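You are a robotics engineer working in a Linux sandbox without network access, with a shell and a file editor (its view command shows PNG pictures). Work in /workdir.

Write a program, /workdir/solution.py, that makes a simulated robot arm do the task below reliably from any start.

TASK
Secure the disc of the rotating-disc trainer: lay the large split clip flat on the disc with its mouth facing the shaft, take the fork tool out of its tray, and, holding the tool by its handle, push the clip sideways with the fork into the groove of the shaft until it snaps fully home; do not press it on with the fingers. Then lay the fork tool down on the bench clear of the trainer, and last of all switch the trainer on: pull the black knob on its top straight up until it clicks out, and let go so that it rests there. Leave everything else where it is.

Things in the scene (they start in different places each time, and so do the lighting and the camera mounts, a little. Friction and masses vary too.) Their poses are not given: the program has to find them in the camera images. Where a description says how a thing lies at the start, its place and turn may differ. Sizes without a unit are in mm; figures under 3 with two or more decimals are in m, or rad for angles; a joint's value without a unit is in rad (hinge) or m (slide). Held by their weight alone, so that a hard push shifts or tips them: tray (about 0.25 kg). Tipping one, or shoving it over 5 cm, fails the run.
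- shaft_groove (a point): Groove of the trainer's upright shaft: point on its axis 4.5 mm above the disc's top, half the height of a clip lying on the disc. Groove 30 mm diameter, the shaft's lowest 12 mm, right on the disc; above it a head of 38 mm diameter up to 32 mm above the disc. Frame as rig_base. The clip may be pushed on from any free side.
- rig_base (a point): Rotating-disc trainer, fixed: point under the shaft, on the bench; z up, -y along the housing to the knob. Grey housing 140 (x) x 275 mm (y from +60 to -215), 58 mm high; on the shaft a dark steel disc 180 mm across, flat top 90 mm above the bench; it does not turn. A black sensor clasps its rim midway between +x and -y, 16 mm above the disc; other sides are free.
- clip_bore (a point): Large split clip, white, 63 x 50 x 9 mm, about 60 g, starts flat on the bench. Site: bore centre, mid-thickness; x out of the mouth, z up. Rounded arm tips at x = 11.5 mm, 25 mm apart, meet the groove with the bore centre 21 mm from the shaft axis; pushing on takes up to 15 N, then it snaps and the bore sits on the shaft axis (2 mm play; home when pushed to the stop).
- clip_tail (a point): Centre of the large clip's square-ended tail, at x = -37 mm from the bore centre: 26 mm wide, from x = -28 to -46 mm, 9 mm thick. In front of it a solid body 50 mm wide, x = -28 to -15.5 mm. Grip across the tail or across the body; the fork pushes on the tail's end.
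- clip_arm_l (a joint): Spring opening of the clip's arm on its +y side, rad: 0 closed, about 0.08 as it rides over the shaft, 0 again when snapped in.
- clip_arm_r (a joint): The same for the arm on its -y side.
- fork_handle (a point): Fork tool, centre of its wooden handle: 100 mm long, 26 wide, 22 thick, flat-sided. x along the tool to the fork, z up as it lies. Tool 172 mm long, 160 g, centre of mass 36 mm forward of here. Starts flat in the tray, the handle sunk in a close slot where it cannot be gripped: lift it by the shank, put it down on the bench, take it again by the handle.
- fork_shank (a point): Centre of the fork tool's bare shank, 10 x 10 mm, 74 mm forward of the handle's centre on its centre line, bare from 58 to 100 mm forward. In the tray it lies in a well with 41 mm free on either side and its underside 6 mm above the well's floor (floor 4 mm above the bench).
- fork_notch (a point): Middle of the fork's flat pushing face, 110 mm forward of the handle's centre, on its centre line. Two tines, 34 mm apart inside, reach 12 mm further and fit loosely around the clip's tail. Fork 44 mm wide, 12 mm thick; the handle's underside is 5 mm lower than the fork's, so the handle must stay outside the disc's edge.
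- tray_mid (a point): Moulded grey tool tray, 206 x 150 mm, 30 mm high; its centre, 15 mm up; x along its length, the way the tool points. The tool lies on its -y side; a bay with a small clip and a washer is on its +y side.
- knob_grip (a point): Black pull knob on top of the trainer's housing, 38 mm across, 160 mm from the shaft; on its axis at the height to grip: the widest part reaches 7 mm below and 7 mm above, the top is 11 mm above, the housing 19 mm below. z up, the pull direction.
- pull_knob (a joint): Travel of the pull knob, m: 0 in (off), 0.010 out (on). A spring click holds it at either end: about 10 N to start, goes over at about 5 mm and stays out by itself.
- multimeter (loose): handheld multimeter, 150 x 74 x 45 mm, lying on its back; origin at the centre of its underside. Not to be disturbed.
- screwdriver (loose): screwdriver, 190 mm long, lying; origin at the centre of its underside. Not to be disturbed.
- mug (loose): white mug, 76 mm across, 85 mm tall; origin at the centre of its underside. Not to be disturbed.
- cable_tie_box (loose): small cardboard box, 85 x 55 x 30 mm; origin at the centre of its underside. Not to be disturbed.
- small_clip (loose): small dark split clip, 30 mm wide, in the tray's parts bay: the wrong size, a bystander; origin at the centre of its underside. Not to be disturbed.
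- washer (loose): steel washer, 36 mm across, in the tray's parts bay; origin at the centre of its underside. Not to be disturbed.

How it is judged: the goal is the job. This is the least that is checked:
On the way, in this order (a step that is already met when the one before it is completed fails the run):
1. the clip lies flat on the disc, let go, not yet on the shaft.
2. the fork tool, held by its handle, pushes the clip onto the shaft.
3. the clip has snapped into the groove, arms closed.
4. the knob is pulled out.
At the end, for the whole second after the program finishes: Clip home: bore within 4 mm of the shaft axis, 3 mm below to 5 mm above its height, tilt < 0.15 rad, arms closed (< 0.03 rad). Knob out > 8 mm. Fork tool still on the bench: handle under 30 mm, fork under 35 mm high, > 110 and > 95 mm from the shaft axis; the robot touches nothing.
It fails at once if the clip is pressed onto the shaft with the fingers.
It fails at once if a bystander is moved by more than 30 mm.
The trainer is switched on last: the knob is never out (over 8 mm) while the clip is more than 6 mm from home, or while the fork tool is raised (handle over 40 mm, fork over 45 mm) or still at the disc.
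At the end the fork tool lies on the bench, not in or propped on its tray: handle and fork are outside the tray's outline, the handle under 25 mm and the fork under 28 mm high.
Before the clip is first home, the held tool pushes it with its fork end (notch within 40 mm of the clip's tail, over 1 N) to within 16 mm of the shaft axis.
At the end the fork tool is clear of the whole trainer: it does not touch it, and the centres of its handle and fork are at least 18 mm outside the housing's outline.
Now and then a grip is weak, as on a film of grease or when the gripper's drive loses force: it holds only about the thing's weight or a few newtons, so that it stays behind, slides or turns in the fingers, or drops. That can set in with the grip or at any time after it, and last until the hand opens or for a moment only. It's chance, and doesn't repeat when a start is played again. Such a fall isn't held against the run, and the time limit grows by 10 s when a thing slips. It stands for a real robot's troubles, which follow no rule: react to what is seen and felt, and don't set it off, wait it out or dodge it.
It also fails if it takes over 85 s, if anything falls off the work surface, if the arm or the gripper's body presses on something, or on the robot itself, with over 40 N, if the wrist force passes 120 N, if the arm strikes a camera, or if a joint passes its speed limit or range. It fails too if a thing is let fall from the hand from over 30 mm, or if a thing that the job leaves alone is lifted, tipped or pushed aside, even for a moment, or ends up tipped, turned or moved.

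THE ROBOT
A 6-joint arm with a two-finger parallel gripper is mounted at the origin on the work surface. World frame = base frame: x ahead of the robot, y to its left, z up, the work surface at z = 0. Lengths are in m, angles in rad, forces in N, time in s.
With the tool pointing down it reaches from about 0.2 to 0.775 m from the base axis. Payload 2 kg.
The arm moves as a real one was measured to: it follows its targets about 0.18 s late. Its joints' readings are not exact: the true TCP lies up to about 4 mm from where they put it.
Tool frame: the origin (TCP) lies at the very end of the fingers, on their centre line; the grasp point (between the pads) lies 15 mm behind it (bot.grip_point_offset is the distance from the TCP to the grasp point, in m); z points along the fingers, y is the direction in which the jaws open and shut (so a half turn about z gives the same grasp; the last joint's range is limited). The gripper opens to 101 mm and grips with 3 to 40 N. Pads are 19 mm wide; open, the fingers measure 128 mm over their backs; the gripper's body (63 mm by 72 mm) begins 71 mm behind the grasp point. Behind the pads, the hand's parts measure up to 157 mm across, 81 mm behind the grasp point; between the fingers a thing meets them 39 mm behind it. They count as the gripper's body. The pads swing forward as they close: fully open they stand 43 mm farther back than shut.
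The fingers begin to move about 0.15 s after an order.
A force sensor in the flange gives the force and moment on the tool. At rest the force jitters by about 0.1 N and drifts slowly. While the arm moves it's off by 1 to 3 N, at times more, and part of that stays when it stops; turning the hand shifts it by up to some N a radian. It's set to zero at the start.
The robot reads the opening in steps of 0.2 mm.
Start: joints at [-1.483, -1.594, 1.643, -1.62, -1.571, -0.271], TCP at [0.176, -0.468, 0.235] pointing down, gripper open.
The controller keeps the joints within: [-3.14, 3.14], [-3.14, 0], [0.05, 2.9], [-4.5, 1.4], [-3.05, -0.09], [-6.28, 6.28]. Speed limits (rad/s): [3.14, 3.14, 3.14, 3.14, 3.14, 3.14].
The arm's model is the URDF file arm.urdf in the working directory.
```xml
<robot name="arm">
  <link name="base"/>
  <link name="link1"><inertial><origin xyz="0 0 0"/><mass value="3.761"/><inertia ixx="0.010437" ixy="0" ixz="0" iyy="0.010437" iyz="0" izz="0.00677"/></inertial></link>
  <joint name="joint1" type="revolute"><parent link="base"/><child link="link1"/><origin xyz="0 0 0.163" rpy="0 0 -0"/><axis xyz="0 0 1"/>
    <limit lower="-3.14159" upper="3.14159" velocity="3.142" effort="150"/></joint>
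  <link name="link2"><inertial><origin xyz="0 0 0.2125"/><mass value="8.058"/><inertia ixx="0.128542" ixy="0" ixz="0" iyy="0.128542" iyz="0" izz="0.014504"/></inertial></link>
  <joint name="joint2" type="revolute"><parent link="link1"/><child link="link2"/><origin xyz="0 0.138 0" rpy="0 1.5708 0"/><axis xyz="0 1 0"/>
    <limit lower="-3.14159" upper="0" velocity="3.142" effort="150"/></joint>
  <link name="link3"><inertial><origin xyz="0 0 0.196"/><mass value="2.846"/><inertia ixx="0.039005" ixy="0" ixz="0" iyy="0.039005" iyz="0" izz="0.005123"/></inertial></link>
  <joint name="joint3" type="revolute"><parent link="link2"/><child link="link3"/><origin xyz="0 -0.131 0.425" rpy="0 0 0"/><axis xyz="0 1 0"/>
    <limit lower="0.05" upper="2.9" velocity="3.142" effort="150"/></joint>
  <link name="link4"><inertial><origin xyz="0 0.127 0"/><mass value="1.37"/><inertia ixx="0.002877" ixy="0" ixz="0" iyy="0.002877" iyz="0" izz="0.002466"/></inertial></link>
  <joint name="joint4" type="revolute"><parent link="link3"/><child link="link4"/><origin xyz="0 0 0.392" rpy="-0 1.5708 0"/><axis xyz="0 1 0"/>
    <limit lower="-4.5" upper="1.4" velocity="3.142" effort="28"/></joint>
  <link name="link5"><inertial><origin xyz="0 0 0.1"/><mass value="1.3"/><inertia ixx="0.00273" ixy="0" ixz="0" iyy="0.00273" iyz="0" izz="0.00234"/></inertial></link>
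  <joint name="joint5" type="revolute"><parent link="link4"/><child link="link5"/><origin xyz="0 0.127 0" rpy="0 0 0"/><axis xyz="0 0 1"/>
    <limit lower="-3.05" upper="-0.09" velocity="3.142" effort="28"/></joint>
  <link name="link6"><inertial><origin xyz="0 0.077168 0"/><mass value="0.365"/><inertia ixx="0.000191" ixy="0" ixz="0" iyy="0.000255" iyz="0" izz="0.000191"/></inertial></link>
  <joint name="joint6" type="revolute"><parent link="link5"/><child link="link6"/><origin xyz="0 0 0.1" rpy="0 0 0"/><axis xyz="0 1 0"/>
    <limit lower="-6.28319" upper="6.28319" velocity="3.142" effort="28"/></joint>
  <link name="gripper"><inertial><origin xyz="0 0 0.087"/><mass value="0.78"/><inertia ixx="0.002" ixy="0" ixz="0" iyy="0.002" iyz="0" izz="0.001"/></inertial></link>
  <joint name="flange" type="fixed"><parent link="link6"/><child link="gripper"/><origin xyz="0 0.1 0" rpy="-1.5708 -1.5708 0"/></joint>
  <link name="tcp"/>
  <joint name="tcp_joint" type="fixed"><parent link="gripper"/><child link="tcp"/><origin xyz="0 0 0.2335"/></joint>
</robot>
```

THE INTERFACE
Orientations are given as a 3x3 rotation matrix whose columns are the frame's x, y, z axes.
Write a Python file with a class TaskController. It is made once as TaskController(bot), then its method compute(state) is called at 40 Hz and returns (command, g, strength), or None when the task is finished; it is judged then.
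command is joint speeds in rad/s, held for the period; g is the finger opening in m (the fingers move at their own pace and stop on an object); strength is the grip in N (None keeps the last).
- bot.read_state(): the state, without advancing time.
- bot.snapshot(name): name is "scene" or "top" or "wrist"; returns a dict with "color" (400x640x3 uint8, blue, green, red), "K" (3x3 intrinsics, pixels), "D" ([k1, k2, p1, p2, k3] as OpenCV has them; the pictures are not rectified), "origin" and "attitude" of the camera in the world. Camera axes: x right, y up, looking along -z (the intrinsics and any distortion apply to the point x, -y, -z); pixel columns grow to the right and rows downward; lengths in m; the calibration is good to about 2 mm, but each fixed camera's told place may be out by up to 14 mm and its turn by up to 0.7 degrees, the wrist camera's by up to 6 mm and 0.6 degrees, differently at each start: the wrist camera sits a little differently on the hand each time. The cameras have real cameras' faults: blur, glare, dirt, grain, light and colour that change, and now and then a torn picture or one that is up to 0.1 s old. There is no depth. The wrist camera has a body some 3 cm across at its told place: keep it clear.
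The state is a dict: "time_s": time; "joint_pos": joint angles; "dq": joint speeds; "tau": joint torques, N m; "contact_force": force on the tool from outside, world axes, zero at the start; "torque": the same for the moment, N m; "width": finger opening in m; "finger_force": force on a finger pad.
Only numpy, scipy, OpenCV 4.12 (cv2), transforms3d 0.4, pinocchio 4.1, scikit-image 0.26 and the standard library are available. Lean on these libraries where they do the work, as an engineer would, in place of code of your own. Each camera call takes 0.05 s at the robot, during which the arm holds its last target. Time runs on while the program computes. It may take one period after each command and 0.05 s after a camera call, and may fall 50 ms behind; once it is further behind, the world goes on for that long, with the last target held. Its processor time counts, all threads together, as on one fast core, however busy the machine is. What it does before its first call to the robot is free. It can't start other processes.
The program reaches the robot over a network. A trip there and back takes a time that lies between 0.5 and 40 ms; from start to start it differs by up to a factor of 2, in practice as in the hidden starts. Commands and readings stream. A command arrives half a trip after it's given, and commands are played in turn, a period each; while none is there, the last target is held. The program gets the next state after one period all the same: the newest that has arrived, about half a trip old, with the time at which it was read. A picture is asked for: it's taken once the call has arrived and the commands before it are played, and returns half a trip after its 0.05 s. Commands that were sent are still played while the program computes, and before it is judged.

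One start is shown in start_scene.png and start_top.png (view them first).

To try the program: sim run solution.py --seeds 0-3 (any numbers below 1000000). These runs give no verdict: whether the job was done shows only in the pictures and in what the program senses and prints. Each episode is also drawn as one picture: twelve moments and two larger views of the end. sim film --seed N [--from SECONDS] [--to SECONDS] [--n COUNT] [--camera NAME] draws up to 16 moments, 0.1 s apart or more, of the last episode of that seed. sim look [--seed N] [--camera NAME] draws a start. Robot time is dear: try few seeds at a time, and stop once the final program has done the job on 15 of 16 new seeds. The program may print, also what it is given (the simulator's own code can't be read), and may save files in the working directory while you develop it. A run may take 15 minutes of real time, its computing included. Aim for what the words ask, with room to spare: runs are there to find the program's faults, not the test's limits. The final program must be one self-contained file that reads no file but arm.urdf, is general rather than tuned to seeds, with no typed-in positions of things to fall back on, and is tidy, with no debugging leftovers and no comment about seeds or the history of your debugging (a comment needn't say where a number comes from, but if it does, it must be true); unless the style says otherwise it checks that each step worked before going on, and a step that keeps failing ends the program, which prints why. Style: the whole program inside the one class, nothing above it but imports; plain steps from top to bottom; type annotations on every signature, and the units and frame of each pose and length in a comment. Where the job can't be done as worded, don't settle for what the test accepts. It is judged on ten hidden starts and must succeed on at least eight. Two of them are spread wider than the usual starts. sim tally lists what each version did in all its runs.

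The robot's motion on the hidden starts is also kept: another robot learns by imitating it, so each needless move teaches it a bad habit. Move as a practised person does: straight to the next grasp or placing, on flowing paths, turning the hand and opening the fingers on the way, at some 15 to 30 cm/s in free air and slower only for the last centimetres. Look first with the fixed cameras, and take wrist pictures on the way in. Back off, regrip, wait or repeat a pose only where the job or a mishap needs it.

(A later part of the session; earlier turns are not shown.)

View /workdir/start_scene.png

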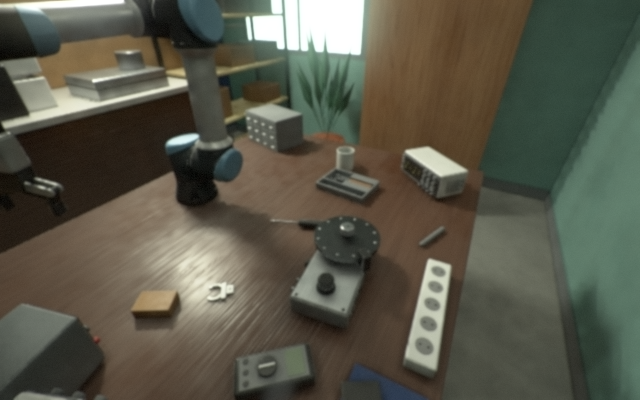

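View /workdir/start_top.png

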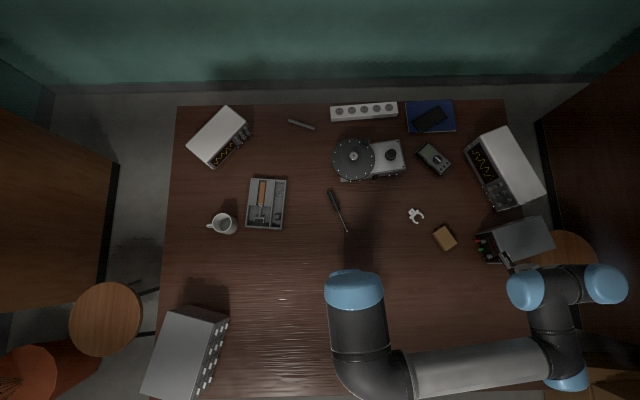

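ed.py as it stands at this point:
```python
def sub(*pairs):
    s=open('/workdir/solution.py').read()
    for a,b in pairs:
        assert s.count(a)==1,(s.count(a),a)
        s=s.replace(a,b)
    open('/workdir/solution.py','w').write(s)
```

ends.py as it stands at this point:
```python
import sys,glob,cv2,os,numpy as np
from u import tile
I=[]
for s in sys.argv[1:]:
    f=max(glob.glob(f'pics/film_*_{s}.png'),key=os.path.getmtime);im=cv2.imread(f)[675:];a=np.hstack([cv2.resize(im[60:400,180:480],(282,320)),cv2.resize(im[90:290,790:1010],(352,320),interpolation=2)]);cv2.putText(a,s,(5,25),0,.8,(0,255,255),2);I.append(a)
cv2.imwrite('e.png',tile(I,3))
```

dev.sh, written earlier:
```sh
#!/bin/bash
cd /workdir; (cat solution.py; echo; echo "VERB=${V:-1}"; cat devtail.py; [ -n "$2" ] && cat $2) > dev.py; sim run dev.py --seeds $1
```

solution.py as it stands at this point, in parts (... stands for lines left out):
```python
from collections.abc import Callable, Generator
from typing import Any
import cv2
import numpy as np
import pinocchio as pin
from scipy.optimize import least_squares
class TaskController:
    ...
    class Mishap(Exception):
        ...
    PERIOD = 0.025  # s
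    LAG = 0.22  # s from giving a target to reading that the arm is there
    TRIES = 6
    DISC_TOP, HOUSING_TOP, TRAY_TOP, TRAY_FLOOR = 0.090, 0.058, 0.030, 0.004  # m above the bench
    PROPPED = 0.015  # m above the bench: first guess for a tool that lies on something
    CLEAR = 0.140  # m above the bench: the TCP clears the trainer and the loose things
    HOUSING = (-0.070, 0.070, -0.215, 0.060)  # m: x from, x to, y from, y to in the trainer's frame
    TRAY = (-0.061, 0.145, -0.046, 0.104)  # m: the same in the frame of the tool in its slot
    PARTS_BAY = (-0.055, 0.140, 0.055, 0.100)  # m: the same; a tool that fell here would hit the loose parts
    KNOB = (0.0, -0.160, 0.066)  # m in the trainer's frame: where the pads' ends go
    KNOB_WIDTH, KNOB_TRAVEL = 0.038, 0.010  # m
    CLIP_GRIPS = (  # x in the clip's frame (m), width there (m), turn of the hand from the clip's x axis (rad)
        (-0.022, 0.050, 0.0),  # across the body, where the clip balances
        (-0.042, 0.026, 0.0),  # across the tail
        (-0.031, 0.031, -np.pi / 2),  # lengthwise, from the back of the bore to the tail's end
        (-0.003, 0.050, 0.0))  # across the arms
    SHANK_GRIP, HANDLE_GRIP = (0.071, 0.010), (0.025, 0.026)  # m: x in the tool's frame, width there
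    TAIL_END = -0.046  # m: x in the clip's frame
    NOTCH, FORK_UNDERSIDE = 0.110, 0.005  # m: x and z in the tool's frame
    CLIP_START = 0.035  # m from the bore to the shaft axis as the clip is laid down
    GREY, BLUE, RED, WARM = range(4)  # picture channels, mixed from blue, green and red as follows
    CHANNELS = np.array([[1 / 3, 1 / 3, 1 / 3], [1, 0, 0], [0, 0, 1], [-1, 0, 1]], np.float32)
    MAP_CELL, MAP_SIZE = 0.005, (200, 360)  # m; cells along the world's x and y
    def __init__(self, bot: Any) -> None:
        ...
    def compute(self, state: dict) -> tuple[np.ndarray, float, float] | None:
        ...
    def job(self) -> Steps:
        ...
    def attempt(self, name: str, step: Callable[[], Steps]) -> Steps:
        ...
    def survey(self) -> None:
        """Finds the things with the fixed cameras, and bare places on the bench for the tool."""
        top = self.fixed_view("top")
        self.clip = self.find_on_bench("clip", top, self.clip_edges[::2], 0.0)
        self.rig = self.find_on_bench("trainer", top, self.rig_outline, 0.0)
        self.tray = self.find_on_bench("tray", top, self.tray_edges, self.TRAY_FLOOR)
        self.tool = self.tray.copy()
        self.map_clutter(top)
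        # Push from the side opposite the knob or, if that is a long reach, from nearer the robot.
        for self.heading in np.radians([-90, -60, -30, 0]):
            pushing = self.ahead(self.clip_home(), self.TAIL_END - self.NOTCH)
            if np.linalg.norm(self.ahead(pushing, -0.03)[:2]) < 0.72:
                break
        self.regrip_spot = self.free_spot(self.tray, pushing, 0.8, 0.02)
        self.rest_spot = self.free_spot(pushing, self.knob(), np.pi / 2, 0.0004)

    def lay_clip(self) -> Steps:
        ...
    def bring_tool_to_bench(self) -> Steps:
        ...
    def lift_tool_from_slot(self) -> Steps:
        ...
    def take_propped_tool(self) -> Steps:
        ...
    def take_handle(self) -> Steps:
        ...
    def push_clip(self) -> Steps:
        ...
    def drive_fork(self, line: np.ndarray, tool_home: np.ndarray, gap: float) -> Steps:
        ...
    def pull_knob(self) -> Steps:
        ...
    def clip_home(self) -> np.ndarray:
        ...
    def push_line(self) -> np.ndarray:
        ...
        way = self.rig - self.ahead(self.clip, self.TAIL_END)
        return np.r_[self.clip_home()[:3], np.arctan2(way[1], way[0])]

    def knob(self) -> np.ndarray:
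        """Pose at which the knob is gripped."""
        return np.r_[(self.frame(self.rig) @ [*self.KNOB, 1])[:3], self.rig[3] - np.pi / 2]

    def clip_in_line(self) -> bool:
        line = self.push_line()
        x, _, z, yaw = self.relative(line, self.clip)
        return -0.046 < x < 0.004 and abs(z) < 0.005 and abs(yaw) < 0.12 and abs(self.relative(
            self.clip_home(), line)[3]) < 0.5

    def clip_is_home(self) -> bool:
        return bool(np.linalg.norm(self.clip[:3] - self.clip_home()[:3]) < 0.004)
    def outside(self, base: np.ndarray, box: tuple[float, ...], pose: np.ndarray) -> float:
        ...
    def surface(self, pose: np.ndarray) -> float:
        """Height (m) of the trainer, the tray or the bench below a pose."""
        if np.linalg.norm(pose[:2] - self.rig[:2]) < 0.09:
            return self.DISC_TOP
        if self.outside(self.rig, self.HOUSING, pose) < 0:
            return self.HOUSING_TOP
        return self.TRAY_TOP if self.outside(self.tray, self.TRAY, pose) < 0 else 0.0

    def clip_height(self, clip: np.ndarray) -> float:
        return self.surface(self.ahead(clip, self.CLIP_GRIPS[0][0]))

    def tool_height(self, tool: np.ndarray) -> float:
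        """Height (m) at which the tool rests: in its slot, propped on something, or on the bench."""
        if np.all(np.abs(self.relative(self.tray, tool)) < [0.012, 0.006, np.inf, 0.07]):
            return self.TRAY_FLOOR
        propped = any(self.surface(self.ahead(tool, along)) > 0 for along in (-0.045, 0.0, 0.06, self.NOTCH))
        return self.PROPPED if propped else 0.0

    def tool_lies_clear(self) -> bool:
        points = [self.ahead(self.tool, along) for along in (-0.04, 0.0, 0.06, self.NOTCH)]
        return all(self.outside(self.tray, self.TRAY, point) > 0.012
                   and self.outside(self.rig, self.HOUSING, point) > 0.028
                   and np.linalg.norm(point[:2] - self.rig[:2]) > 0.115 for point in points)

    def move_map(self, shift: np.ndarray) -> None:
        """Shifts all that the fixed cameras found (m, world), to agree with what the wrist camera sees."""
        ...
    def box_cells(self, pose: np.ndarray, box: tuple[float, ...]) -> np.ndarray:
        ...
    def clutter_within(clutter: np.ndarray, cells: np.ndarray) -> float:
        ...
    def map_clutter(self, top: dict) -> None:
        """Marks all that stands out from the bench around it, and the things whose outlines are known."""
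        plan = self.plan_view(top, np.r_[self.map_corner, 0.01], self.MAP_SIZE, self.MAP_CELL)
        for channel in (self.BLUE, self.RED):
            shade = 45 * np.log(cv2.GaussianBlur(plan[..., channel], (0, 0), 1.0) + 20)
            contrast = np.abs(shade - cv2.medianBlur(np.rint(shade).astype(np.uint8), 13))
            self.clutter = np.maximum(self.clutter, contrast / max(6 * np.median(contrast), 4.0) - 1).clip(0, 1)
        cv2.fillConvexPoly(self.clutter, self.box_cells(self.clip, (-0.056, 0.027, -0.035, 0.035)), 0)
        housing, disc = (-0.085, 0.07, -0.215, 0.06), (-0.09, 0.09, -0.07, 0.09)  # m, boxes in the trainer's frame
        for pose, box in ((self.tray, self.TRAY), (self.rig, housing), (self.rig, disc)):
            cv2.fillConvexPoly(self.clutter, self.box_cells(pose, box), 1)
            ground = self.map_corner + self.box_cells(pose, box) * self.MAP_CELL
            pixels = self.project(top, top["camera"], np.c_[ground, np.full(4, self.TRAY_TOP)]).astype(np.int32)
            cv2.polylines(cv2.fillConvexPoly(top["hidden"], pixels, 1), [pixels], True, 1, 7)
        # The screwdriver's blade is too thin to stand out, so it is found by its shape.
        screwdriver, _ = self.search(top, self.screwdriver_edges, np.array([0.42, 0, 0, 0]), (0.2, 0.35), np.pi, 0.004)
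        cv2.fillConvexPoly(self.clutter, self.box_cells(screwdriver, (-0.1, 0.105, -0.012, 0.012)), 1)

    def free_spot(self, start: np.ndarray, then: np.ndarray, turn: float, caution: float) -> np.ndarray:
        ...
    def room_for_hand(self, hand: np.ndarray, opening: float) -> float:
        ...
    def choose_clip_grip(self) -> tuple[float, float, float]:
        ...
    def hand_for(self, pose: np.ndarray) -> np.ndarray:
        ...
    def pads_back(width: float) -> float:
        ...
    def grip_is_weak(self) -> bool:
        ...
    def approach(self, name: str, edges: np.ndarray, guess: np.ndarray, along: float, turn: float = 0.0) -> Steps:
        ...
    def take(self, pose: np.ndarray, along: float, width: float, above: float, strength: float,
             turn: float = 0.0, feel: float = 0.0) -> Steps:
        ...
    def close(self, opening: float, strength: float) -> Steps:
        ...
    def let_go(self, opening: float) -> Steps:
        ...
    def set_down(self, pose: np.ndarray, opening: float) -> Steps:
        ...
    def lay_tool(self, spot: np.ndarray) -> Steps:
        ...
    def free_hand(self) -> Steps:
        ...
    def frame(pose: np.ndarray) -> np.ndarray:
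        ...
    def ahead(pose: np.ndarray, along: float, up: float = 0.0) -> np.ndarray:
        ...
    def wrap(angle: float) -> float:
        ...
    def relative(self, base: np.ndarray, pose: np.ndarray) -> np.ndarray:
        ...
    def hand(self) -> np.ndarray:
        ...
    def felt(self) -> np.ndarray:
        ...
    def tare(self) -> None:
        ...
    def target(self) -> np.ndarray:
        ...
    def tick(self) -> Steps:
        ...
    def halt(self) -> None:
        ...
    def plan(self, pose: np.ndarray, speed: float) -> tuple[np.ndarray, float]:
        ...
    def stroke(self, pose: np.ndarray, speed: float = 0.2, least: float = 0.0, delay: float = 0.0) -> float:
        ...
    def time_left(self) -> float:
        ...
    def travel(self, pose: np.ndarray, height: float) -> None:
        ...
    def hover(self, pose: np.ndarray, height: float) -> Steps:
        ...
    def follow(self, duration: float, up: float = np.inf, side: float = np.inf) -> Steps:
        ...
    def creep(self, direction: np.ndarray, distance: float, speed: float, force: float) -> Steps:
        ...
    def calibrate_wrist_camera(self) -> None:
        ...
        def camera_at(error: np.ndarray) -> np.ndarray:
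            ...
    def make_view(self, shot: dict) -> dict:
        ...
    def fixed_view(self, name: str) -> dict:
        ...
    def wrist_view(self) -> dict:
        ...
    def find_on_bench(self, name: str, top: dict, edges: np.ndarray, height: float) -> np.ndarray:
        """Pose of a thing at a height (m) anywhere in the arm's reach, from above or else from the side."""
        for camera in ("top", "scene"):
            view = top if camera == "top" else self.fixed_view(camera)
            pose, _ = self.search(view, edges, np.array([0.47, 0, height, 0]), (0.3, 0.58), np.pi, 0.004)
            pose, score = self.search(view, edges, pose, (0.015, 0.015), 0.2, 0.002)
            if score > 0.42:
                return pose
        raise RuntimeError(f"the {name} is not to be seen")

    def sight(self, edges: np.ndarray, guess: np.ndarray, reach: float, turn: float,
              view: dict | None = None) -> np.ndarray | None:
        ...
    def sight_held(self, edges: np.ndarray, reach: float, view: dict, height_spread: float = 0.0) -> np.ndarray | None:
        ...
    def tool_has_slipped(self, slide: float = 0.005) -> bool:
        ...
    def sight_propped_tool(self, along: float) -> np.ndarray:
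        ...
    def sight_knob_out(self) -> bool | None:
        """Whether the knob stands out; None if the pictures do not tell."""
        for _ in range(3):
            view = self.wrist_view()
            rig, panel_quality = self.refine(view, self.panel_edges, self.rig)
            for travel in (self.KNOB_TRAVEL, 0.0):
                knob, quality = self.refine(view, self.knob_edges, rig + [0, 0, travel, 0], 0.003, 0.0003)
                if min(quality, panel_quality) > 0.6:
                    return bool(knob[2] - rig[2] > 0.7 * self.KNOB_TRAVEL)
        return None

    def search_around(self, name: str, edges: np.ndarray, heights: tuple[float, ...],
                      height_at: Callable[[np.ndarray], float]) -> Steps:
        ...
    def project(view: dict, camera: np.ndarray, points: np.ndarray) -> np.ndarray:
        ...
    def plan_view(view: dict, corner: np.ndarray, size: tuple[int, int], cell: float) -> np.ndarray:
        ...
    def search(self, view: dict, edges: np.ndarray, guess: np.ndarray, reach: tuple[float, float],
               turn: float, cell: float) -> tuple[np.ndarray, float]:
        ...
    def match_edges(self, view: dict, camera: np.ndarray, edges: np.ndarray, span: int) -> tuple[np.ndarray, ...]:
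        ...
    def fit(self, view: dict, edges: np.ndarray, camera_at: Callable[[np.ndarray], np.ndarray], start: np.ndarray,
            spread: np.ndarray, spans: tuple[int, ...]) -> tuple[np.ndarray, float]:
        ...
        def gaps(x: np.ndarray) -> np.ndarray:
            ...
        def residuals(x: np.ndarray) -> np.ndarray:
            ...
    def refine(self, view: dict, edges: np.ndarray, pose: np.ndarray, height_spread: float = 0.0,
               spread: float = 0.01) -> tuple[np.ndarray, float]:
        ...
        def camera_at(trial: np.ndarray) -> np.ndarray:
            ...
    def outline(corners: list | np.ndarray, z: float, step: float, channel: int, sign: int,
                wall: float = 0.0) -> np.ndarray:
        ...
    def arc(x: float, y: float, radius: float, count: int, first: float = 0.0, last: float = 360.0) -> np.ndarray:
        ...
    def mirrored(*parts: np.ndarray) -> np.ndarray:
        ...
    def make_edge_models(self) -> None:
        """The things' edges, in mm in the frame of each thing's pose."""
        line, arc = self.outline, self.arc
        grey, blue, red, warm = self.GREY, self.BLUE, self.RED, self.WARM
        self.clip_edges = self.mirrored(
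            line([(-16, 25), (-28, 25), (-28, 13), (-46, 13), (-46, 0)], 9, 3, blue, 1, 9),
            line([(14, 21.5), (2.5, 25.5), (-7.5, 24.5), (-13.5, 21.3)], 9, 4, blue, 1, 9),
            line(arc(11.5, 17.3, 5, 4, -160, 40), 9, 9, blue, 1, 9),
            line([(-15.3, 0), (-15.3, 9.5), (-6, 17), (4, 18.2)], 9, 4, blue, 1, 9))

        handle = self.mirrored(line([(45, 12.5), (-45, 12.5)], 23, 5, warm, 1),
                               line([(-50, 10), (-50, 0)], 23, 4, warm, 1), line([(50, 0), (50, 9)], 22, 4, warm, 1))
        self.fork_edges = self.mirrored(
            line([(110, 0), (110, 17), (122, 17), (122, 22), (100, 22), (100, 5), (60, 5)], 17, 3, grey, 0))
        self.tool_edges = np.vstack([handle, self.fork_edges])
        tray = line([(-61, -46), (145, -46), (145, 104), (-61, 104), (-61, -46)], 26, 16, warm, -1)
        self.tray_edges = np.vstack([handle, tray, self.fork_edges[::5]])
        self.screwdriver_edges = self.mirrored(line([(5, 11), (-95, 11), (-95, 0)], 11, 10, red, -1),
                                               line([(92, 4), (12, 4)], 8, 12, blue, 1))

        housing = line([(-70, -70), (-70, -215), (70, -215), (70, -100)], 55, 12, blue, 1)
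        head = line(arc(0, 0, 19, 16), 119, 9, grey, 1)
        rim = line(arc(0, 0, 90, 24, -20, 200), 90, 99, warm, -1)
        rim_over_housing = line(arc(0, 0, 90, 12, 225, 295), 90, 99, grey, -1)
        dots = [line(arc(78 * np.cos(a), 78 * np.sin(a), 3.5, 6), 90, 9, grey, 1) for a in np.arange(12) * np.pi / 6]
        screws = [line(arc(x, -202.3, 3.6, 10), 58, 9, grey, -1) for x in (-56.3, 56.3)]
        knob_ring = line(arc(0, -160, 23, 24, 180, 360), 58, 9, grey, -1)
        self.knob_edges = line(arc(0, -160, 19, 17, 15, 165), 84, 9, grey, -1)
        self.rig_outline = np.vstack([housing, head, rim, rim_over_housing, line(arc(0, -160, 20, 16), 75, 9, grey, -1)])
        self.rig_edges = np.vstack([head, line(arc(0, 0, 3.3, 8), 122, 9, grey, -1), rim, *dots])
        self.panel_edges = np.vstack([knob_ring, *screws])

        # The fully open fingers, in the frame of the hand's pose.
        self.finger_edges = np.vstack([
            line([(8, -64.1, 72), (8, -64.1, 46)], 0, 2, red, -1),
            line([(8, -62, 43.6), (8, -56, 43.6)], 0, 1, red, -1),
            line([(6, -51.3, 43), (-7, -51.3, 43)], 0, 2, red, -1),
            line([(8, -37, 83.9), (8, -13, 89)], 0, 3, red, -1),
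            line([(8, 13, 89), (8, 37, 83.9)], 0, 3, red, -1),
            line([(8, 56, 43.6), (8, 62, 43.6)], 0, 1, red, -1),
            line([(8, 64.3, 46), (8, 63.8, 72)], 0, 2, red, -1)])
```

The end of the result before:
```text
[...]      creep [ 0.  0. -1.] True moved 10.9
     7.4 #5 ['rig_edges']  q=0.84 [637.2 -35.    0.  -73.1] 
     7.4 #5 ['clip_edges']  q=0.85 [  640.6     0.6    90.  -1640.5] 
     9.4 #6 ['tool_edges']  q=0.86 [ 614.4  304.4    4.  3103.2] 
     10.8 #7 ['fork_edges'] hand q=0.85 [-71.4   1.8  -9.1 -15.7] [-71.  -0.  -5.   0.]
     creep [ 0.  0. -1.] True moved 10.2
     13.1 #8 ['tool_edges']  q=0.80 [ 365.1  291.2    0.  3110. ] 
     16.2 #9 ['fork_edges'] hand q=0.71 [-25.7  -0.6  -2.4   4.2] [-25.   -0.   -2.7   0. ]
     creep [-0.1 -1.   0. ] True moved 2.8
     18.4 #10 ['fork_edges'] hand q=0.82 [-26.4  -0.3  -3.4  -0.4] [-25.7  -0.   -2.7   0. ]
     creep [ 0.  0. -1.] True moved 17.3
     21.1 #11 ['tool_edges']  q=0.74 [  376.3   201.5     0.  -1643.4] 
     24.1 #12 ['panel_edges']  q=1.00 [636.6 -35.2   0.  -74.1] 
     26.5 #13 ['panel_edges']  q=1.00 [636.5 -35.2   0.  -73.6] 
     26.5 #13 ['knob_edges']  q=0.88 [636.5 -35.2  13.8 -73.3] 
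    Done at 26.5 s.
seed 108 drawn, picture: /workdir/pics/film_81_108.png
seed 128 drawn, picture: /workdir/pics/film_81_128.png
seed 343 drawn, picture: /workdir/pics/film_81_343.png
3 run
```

```bash
cd /workdir && cat > f2.py <<'E'
B2=TaskController
class TaskController(B2):
    def choose_clip_grip(s): return s.CLIP_GRIPS[3]
    def free_spot(s,start,then,turn,c):
        s.heading=np.radians(-30); p=s.ahead(s.clip_home(), s.TAIL_END - s.NOTCH)
        return super().free_spot(start,p,turn,c) if turn<1 else super().free_spot(p,then,turn,c)
    def find_on_bench(s,name,top,e,h):
        if name=='clip': top={**top,'image':top['image']*0}
        p=super().find_on_bench(name,top,e,h); print(name,p*1000); return p
    def close(s,o,st):
        if s.goal[2]>.055 and st==30 and not hasattr(s,'once'):
            s.once=1; yield from super().close(o,st); s.strength=3; s.weak=True; return
        yield from super().close(o,st)
    def grip_is_weak(s):
        return False if s.strength==3 else super().grip_is_weak()
    def stroke(s,pose,speed=.2,**k):
        if s.strength==3 and speed==.02: pose=s.goal+[0,0,.003,0]
        return super().stroke(pose,speed,**k)
E
./dev.sh 20,21 f2.py 2>&1 | cut -c1-150
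```

```text
seed 20: ran (31.19 s, 0.42 s of it while the program computed)
  peaks (forces smoothed over 0.04 s; joint_speed as a share of its limit): {'wrist_N': 16.05, 'joint_speed': 0.73}
  printed:
    LOG 9336
    clip [ 552.  -278.     0.  2032.8]
    trainer [614.   -8.    0.   65.3]
    tray [ 494.   192.     4.  3110.2]
     3.9 #4 ['clip_edges']  q=0.80 [ 547.9 -276.1    0.  2057.6] 
     7.8 #5 ['rig_edges']  q=0.76 [613.1  -0.6   0.   71.2] 
     7.8 #5 ['clip_edges'] hand q=0.49 [5.6 0.4 4.7 7.8] [3.  0.  4.7 0. ]
     creep [ 0.  0. -1.] True moved 9.6
     8.8 #6 ['rig_edges']  q=0.64 [612.7  -0.6   0.   69.2] 
     8.8 #6 ['clip_edges']  q=0.72 [ 579.5   15.7   90.  -442.4] 
     11.5 #7 ['tool_edges']  q=0.95 [ 500.5  195.     4.  3063.4] 
     13.0 #8 ['fork_edges'] hand q=0.91 [-71.   -0.7  -7.6   7.5] [-71.   0.  -5.   0.]
     creep [ 0.  0. -1.] True moved 9.6
     14.7 #9 ['tool_edges']  q=0.94 [ 488.5  336.9    0.  3108.4] 
     18.3 #10 ['fork_edges'] hand q=0.84 [-26.3  -0.7  -1.8   7.1] [-25.    0.   -2.7   0. ]
     creep [ 0.9 -0.4  0. ] True moved 3.1
     20.6 #11 ['fork_edges'] hand q=0.93 [-26.5   0.   -3.7   0. ] [-26.3   0.   -2.7   0. ]
     creep [ 0.  0. -1.] True moved 14.9
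     22.9 #12 ['tool_edges']  q=0.85 [ 349.6  -91.9    0.  -467.3] 
     24.9 #13 ['panel_edges']  q=0.98 [615.5  -0.1   0.   71.6] 
     26.9 #14 ['panel_edges']  q=1.00 [615.3   0.1   0.   71.4] 
     26.9 #14 ['knob_edges']  q=0.82 [615.3   0.1   3.7  71.5] 
    At 26.9 s, trying to pull the knob: the knob stayed in.
     27.5 #15 ['panel_edges']  q=1.00 [615.3   0.    0.   71.4] 
     29.9 #16 ['panel_edges']  q=1.00 [615.5   0.    0.   70.8] 
     29.9 #16 ['knob_edges']  q=0.94 [615.4   0.   14.   70.3] 
    Done at 29.9 s.
seed 21: ran (30.87 s, 0.7 s of it while the program computed)
  peaks (forces smoothed over 0.04 s; joint_speed as a share of its limit): {'wrist_N': 17.61, 'joint_speed': 0.73}
  printed:
    LOG 8351
    clip [ 492.  -280.     0.  2956.8]
    trainer [650.   24.    0.  -84.7]
    tray [  440.    420.      4.  -2824.6]
     3.5 #4 ['clip_edges']  q=0.76 [ 498.2 -284.3    0.  2915.8] 
     6.9 #5 ['rig_edges']  q=0.70 [635.7  12.1   0.  -78.6] 
     6.9 #5 ['clip_edges'] hand q=0.34 [ 5.3  0.4  4.7 -8.5] [3.  0.  4.7 0. ]
     creep [ 0.  0. -1.] True moved 7.5
     8.1 #6 ['rig_edges']  q=0.66 [635.6  12.3   0.  -78.9] 
     8.1 #6 ['clip_edges']  q=0.70 [ 607.2   31.8   90.  -611.2] 
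     10.9 #7 ['tool_edges']  q=0.86 [  430.8   403.      4.  -2833.9] 
     12.3 #8 ['fork_edges'] hand q=0.85 [-72.7  -1.8 -11.7  12.8] [-71.  -0.  -5.   0.]
     creep [ 0.  0. -1.] True moved 11.1
     14.3 #9 ['tool_edges']  q=0.96 [  484.5   216.9     0.  -2830.7] 
     17.4 #10 ['fork_edges'] hand q=0.87 [-26.2  -0.6  -2.9   5.2] [-25.   -0.   -2.7   0. ]
     creep [ 0.8 -0.6  0. ] True moved 3.0
     19.6 #11 ['fork_edges'] hand q=0.86 [-26.3  -0.4  -3.4   4. ] [-26.2  -0.   -2.7   0. ]
     creep [ 0.  0. -1.] True moved 18.3
     21.9 #12 ['tool_edges']  q=0.74 [ 386.   159.     0.  -221.5] 
     24.4 #13 ['panel_edges']  q=1.00 [637.2  12.1   0.  -78.2] 
     26.5 #14 ['panel_edges']  q=1.00 [637.1  12.4   0.  -78.5] 
     26.5 #14 ['knob_edges']  q=0.76 [637.   12.3   3.8 -79.2] 
    At 26.5 s, trying to pull the knob: the knob stayed in.
     27.1 #15 ['panel_edges']  q=1.00 [637.2  12.2   0.  -79.1] 
     29.5 #16 ['panel_edges']  q=1.00 [637.   12.3   0.  -77.9] 
     29.5 #16 ['knob_edges']  q=0.71 [637.   12.3  13.9 -77.8] 
    Done at 29.5 s.
seed 20 drawn, picture: /workdir/pics/film_83_20.png
seed 21 drawn, picture: /workdir/pics/film_83_21.png
2 run
```

```bash
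cd /workdir && cat > e2.py <<'E'
from ed import sub
sub(('17, 15, 165), 84, 9','17, 15, 165), 88, 9'),
('> 0.7 * self.KNOB_TRAVEL','> self.KNOB_TRAVEL / 2'),
('''        for self.heading in np.radians([-90, -60, -30, 0]):
''','''        for heading in np.radians([-90, -60, -30, 0]):
            self.heading = heading
'''),
('''        self.rig_outline = np.vstack([housing, head, rim, rim_over_housing, line(arc(0, -160, 20, 16), 75, 9, grey, -1)])
''','''        knob = line(arc(0, -160, 20, 16), 75, 9, grey, -1)
        self.rig_outline = np.vstack([housing, head, rim, rim_over_housing, knob])
'''),
('''        screwdriver, _ = self.search(top, self.screwdriver_edges, np.array([0.42, 0, 0, 0]), (0.2, 0.35), np.pi, 0.004)
''','''        middle, reach = np.array([0.42, 0, 0, 0]), (0.2, 0.35)  # m, world: the part of the bench that is searched
        screwdriver, _ = self.search(top, self.screwdriver_edges, middle, reach, np.pi, 0.004)
'''),
('''        for camera in ("top", "scene"):
            view = top if camera == "top" else self.fixed_view(camera)
            pose, _ = self.search(view, edges, np.array([0.47, 0, height, 0]), (0.3, 0.58), np.pi, 0.004)
''','''        middle, reach = np.array([0.47, 0, height, 0]), (0.3, 0.58)  # m, world: the bench ahead of the robot
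        for camera in ("top", "scene"):
            view = top if camera == "top" else self.fixed_view(camera)
            pose, _ = self.search(view, edges, middle, reach, np.pi, 0.004)
'''),
('''        x, _, z, yaw = self.relative(line, self.clip)
        return -0.046 < x < 0.004 and abs(z) < 0.005 and abs(yaw) < 0.12 and abs(self.relative(
            self.clip_home(), line)[3]) < 0.5
''','''        x, _, z, yaw = self.relative(line, self.clip)  # m and rad, in the line's frame
        swing = self.relative(self.clip_home(), line)[3]  # rad off the planned heading
        return -0.046 < x < 0.004 and abs(z) < 0.005 and abs(yaw) < 0.12 and abs(swing) < 0.5
'''),
('''    def clip_height(self, clip: np.ndarray) -> float:
''','''    def clip_height(self, clip: np.ndarray) -> float:
        """Height (m) of what lies below the clip's body."""
'''),
('''    def tool_lies_clear(self) -> bool:
''','''    def tool_lies_clear(self) -> bool:
        """Whether the whole tool lies well outside the tray, the housing and the disc."""
'''),
('''    def clip_in_line(self) -> bool:
''','''    def clip_in_line(self) -> bool:
        """Whether the clip lies on the disc with its mouth facing the shaft."""
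'''),
)
E
python e2.py; awk 'length>120' solution.py; python -m pyflakes solution.py 2>&1 | head; python - <<'E'
import ast
t=ast.parse(open('solution.py').read());src=open('solution.py').read()
for n in ast.walk(t):
    if isinstance(n,ast.FunctionDef):
        if n.returns is None or any(a.annotation is None and a.arg!='self' for a in n.args.args+([n.args.vararg] if n.args.vararg else [])): print('ann',n.name)
        used={x.id for x in ast.walk(n) if isinstance(x,ast.Name) and isinstance(x.ctx,ast.Load)}
        for a in n.args.args:
            if a.arg not in used: print('unused',n.name,a.arg)
        for x in ast.walk(n):
            if isinstance(x,ast.Name) and isinstance(x.ctx,ast.Store) and x.id not in used and x.id!='_': print('unusedvar',n.name,x.id)
        if src.count(n.name)<2: print('nocall',n.name)
import pickle,numpy as np
from solution import TaskController as T
v=T(None)
for lg in ('9336','8351','8711','7512','4843','7470','1134'):
    R=pickle.load(open(f'd/r_{lg}.pkl','rb'))
    for i,f in enumerate(R['fits']):
        if f[1]==['knob_edges']:
            view=v.make_view(R['shots'][f[0]]);view['camera']=f[3];view['hidden']=f[4];v.wrist_view=lambda:view;v.rig=R['rig']
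            rig,_=v.refine(view,v.panel_edges,v.rig)
            print(lg,round(f[6][2]*1000,1),v.sight_knob_out(),[(round(k[2]*1000,1),round(q,2)) for k,q in (v.refine(view,v.knob_edges,rig+[0,0,t,0],.003,.0003) for t in (.01,0))])
E
```

```text
nocall __init__
9336 3.7 False [(np.float64(11.7), 0.24), (np.float64(-0.3), 0.82)]
9336 14.0 True [(np.float64(10.1), 0.88), (np.float64(1.6), 0.18)]
8351 3.8 False [(np.float64(7.9), 0.18), (np.float64(-0.4), 0.82)]
8351 13.9 True [(np.float64(10.0), 0.71), (np.float64(-1.9), 0.18)]
8711 13.5 True [(np.float64(9.5), 0.82), (np.float64(5.4), 0.24)]
7512 13.8 True [(np.float64(9.9), 1.0), (np.float64(9.7), 0.76)]
4843 13.8 True [(np.float64(9.9), 0.88), (np.float64(5.9), 0.24)]
7470 13.6 True [(np.float64(9.6), 1.0), (np.float64(9.4), 1.0)]
1134 14.0 True [(np.float64(9.9), 0.88), (np.float64(1.4), 0.47)]
```

```bash
cd /workdir && sim run solution.py --seeds 200-215 2>&1 | grep -v drawn | cut -c1-170; python ends.py $(seq 200 215); sim tally | tail -3
```

```text
seed 200: ran (27.97 s, 0.47 s of it while the program computed)
  peaks (forces smoothed over 0.04 s; joint_speed as a share of its limit): {'wrist_N': 15.7, 'joint_speed': 0.7}
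  printed:
    Done at 26.7 s.
seed 201: ran (29.11 s, 0.8 s of it while the program computed)
  peaks (forces smoothed over 0.04 s; joint_speed as a share of its limit): {'wrist_N': 15.92, 'joint_speed': 0.73}
  printed:
    Done at 27.8 s.
seed 202: ran (27.81 s, 0.81 s of it while the program computed)
  peaks (forces smoothed over 0.04 s; joint_speed as a share of its limit): {'wrist_N': 14.35, 'joint_speed': 0.73}
  printed:
    Done at 26.5 s.
seed 203: ran (27.21 s, 0.89 s of it while the program computed)
  peaks (forces smoothed over 0.04 s; joint_speed as a share of its limit): {'wrist_N': 14.99, 'joint_speed': 0.73}
  printed:
    Done at 25.9 s.
seed 204: ran (27.47 s, 0.57 s of it while the program computed)
  peaks (forces smoothed over 0.04 s; joint_speed as a share of its limit): {'wrist_N': 15.08, 'joint_speed': 0.66}
  printed:
    Done at 26.2 s.
seed 205: ran (28.5 s, 0.4 s of it while the program computed)
  peaks (forces smoothed over 0.04 s; joint_speed as a share of its limit): {'wrist_N': 13.28, 'joint_speed': 0.69}
  printed:
    Done at 27.2 s.
seed 206: ran (26.57 s, 0.77 s of it while the program computed)
  peaks (forces smoothed over 0.04 s; joint_speed as a share of its limit): {'wrist_N': 14.66, 'joint_speed': 0.7}
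  printed:
    Done at 25.3 s.
seed 207: ran (28.8 s, 0.71 s of it while the program computed)
  peaks (forces smoothed over 0.04 s; joint_speed as a share of its limit): {'wrist_N': 23.61, 'joint_speed': 0.7}
  printed:
    Done at 27.5 s.
seed 208: ran (26.25 s, 0.6 s of it while the program computed)
  peaks (forces smoothed over 0.04 s; joint_speed as a share of its limit): {'wrist_N': 16.58, 'joint_speed': 0.68}
  printed:
    Done at 24.9 s.
seed 209: ran (27.57 s, 0.6 s of it while the program computed)
  peaks (forces smoothed over 0.04 s; joint_speed as a share of its limit): {'wrist_N': 15.63, 'joint_speed': 0.72}
  printed:
    Done at 26.3 s.
seed 210: ran (27.27 s, 0.67 s of it while the program computed)
  peaks (forces smoothed over 0.04 s; joint_speed as a share of its limit): {'wrist_N': 14.94, 'joint_speed': 0.68}
  printed:
    Done at 25.9 s.
seed 211: ran (27.12 s, 0.83 s of it while the program computed)
  peaks (forces smoothed over 0.04 s; joint_speed as a share of its limit): {'wrist_N': 15.09, 'joint_speed': 0.69}
  printed:
    Done at 25.8 s.
seed 212: ran (28.45 s, 0.56 s of it while the program computed)
  peaks (forces smoothed over 0.04 s; joint_speed as a share of its limit): {'wrist_N': 15.3, 'joint_speed': 0.71}
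  printed:
    Done at 27.1 s.
seed 213: ran (27.62 s, 0.54 s of it while the program computed)
  peaks (forces smoothed over 0.04 s; joint_speed as a share of its limit): {'wrist_N': 15.24, 'joint_speed': 0.73}
  printed:
    Done at 26.3 s.
seed 214: ran (27.02 s, 0.92 s of it while the program computed)
  peaks (forces smoothed over 0.04 s; joint_speed as a share of its limit): {'wrist_N': 14.29, 'joint_speed': 0.69}
  printed:
    Done at 25.7 s.
seed 215: ran (27.09 s, 0.4 s of it while the program computed)
  peaks (forces smoothed over 0.04 s; joint_speed as a share of its limit): {'wrist_N': 15.23, 'joint_speed': 0.7}
  printed:
    Done at 25.8 s.
16 run
version 11, dev.py: 3 runs, on seeds 108,128,343; peak wrist force 17 N, highest fall 0 mm, largest shift of a thing to be left alone 0 mm
version 12, dev.py: 2 runs, on seeds 20-21; peak wrist force 18 N, highest fall 0 mm, largest shift of a thing to be left alone 0 mm
version 13, solution.py as it stands: 16 runs, on seeds 200-215; peak wrist force 24 N, highest fall 0 mm, largest shift of a thing to be left alone 0 mm
```

View /workdir/e.png

```bash
cd /workdir && sim tally; ls pics/film_*_207.png
```

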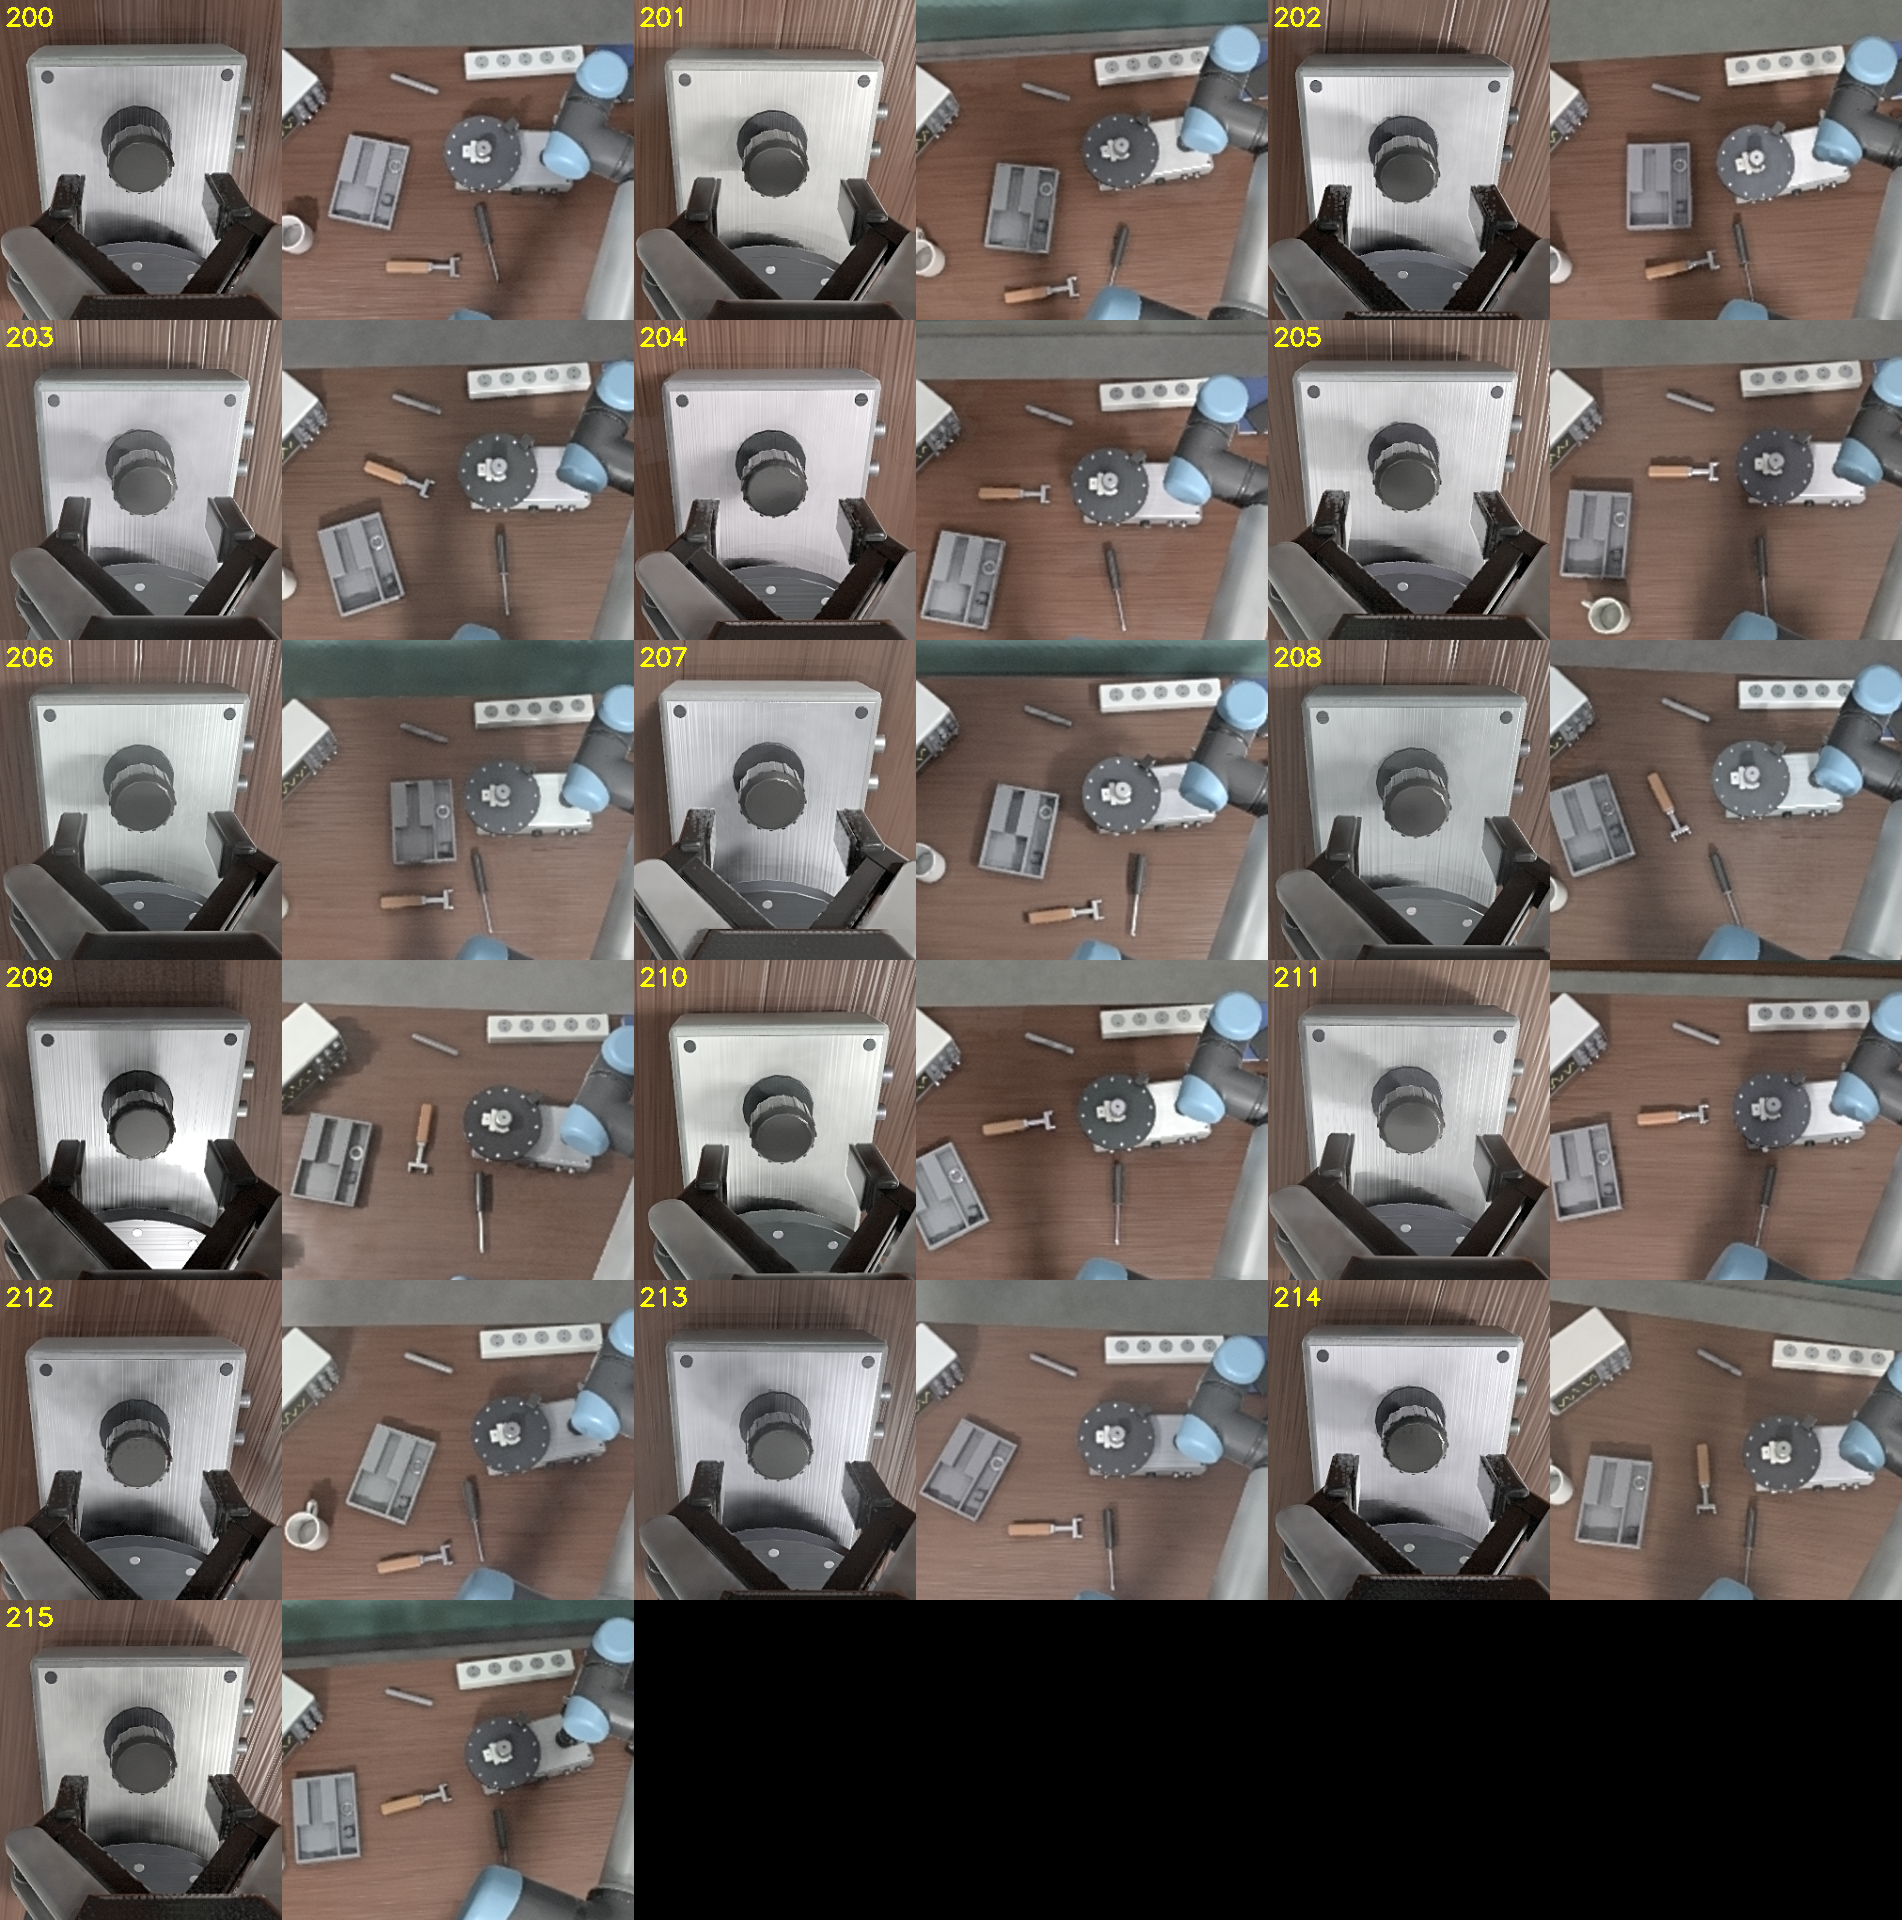

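```text
versions 1-1: 24 runs
version 2, survey.py: 1 runs, on seeds 2; peak wrist force 74 N, highest fall 0 mm, largest shift of a thing to be left alone 0 mm
version 3, dev.py: 1 runs, on seeds 2; peak wrist force 28 N, highest fall 0 mm, largest shift of a thing to be left alone 0 mm
version 4, dev.py: 4 runs, on seeds 0-3; peak wrist force 56 N, highest fall 1 mm, largest shift of a thing to be left alone 2 mm
version 5, dev.py: 2 runs, on seeds 0-1; peak wrist force 16 N, highest fall 0 mm, largest shift of a thing to be left alone 0 mm
version 6, dev.py: 16 runs, on seeds 0,4-18; peak wrist force 24 N, highest fall 1 mm, largest shift of a thing to be left alone 0 mm
version 7, dev.py: 8 runs, on seeds 0-6,8; peak wrist force 23 N, highest fall 103 mm, largest shift of a thing to be left alone 0 mm
version 8, dev.py: 8 runs, on seeds 1-5,7-8,10; peak wrist force 123 N, highest fall 61 mm, largest shift of a thing to be left alone 10 mm
version 9, dev.py: 8 runs, on seeds 2-3,5,7-8,10-12; peak wrist force 25 N, highest fall 90 mm, largest shift of a thing to be left alone 2 mm
version 10, dev.py: 6 runs, on seeds 106-108,118,135,140; peak wrist force 123 N, highest fall 1 mm, largest shift of a thing to be left alone 0 mm
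version 11, dev.py: 3 runs, on seeds 108,128,343; peak wrist force 17 N, highest fall 0 mm, largest shift of a thing to be left alone 0 mm
version 12, dev.py: 2 runs, on seeds 20-21; peak wrist force 18 N, highest fall 0 mm, largest shift of a thing to be left alone 0 mm
version 13, solution.py as it stands: 16 runs, on seeds 200-215; peak wrist force 24 N, highest fall 0 mm, largest shift of a thing to be left alone 0 mm
pics/film_99_207.png
```

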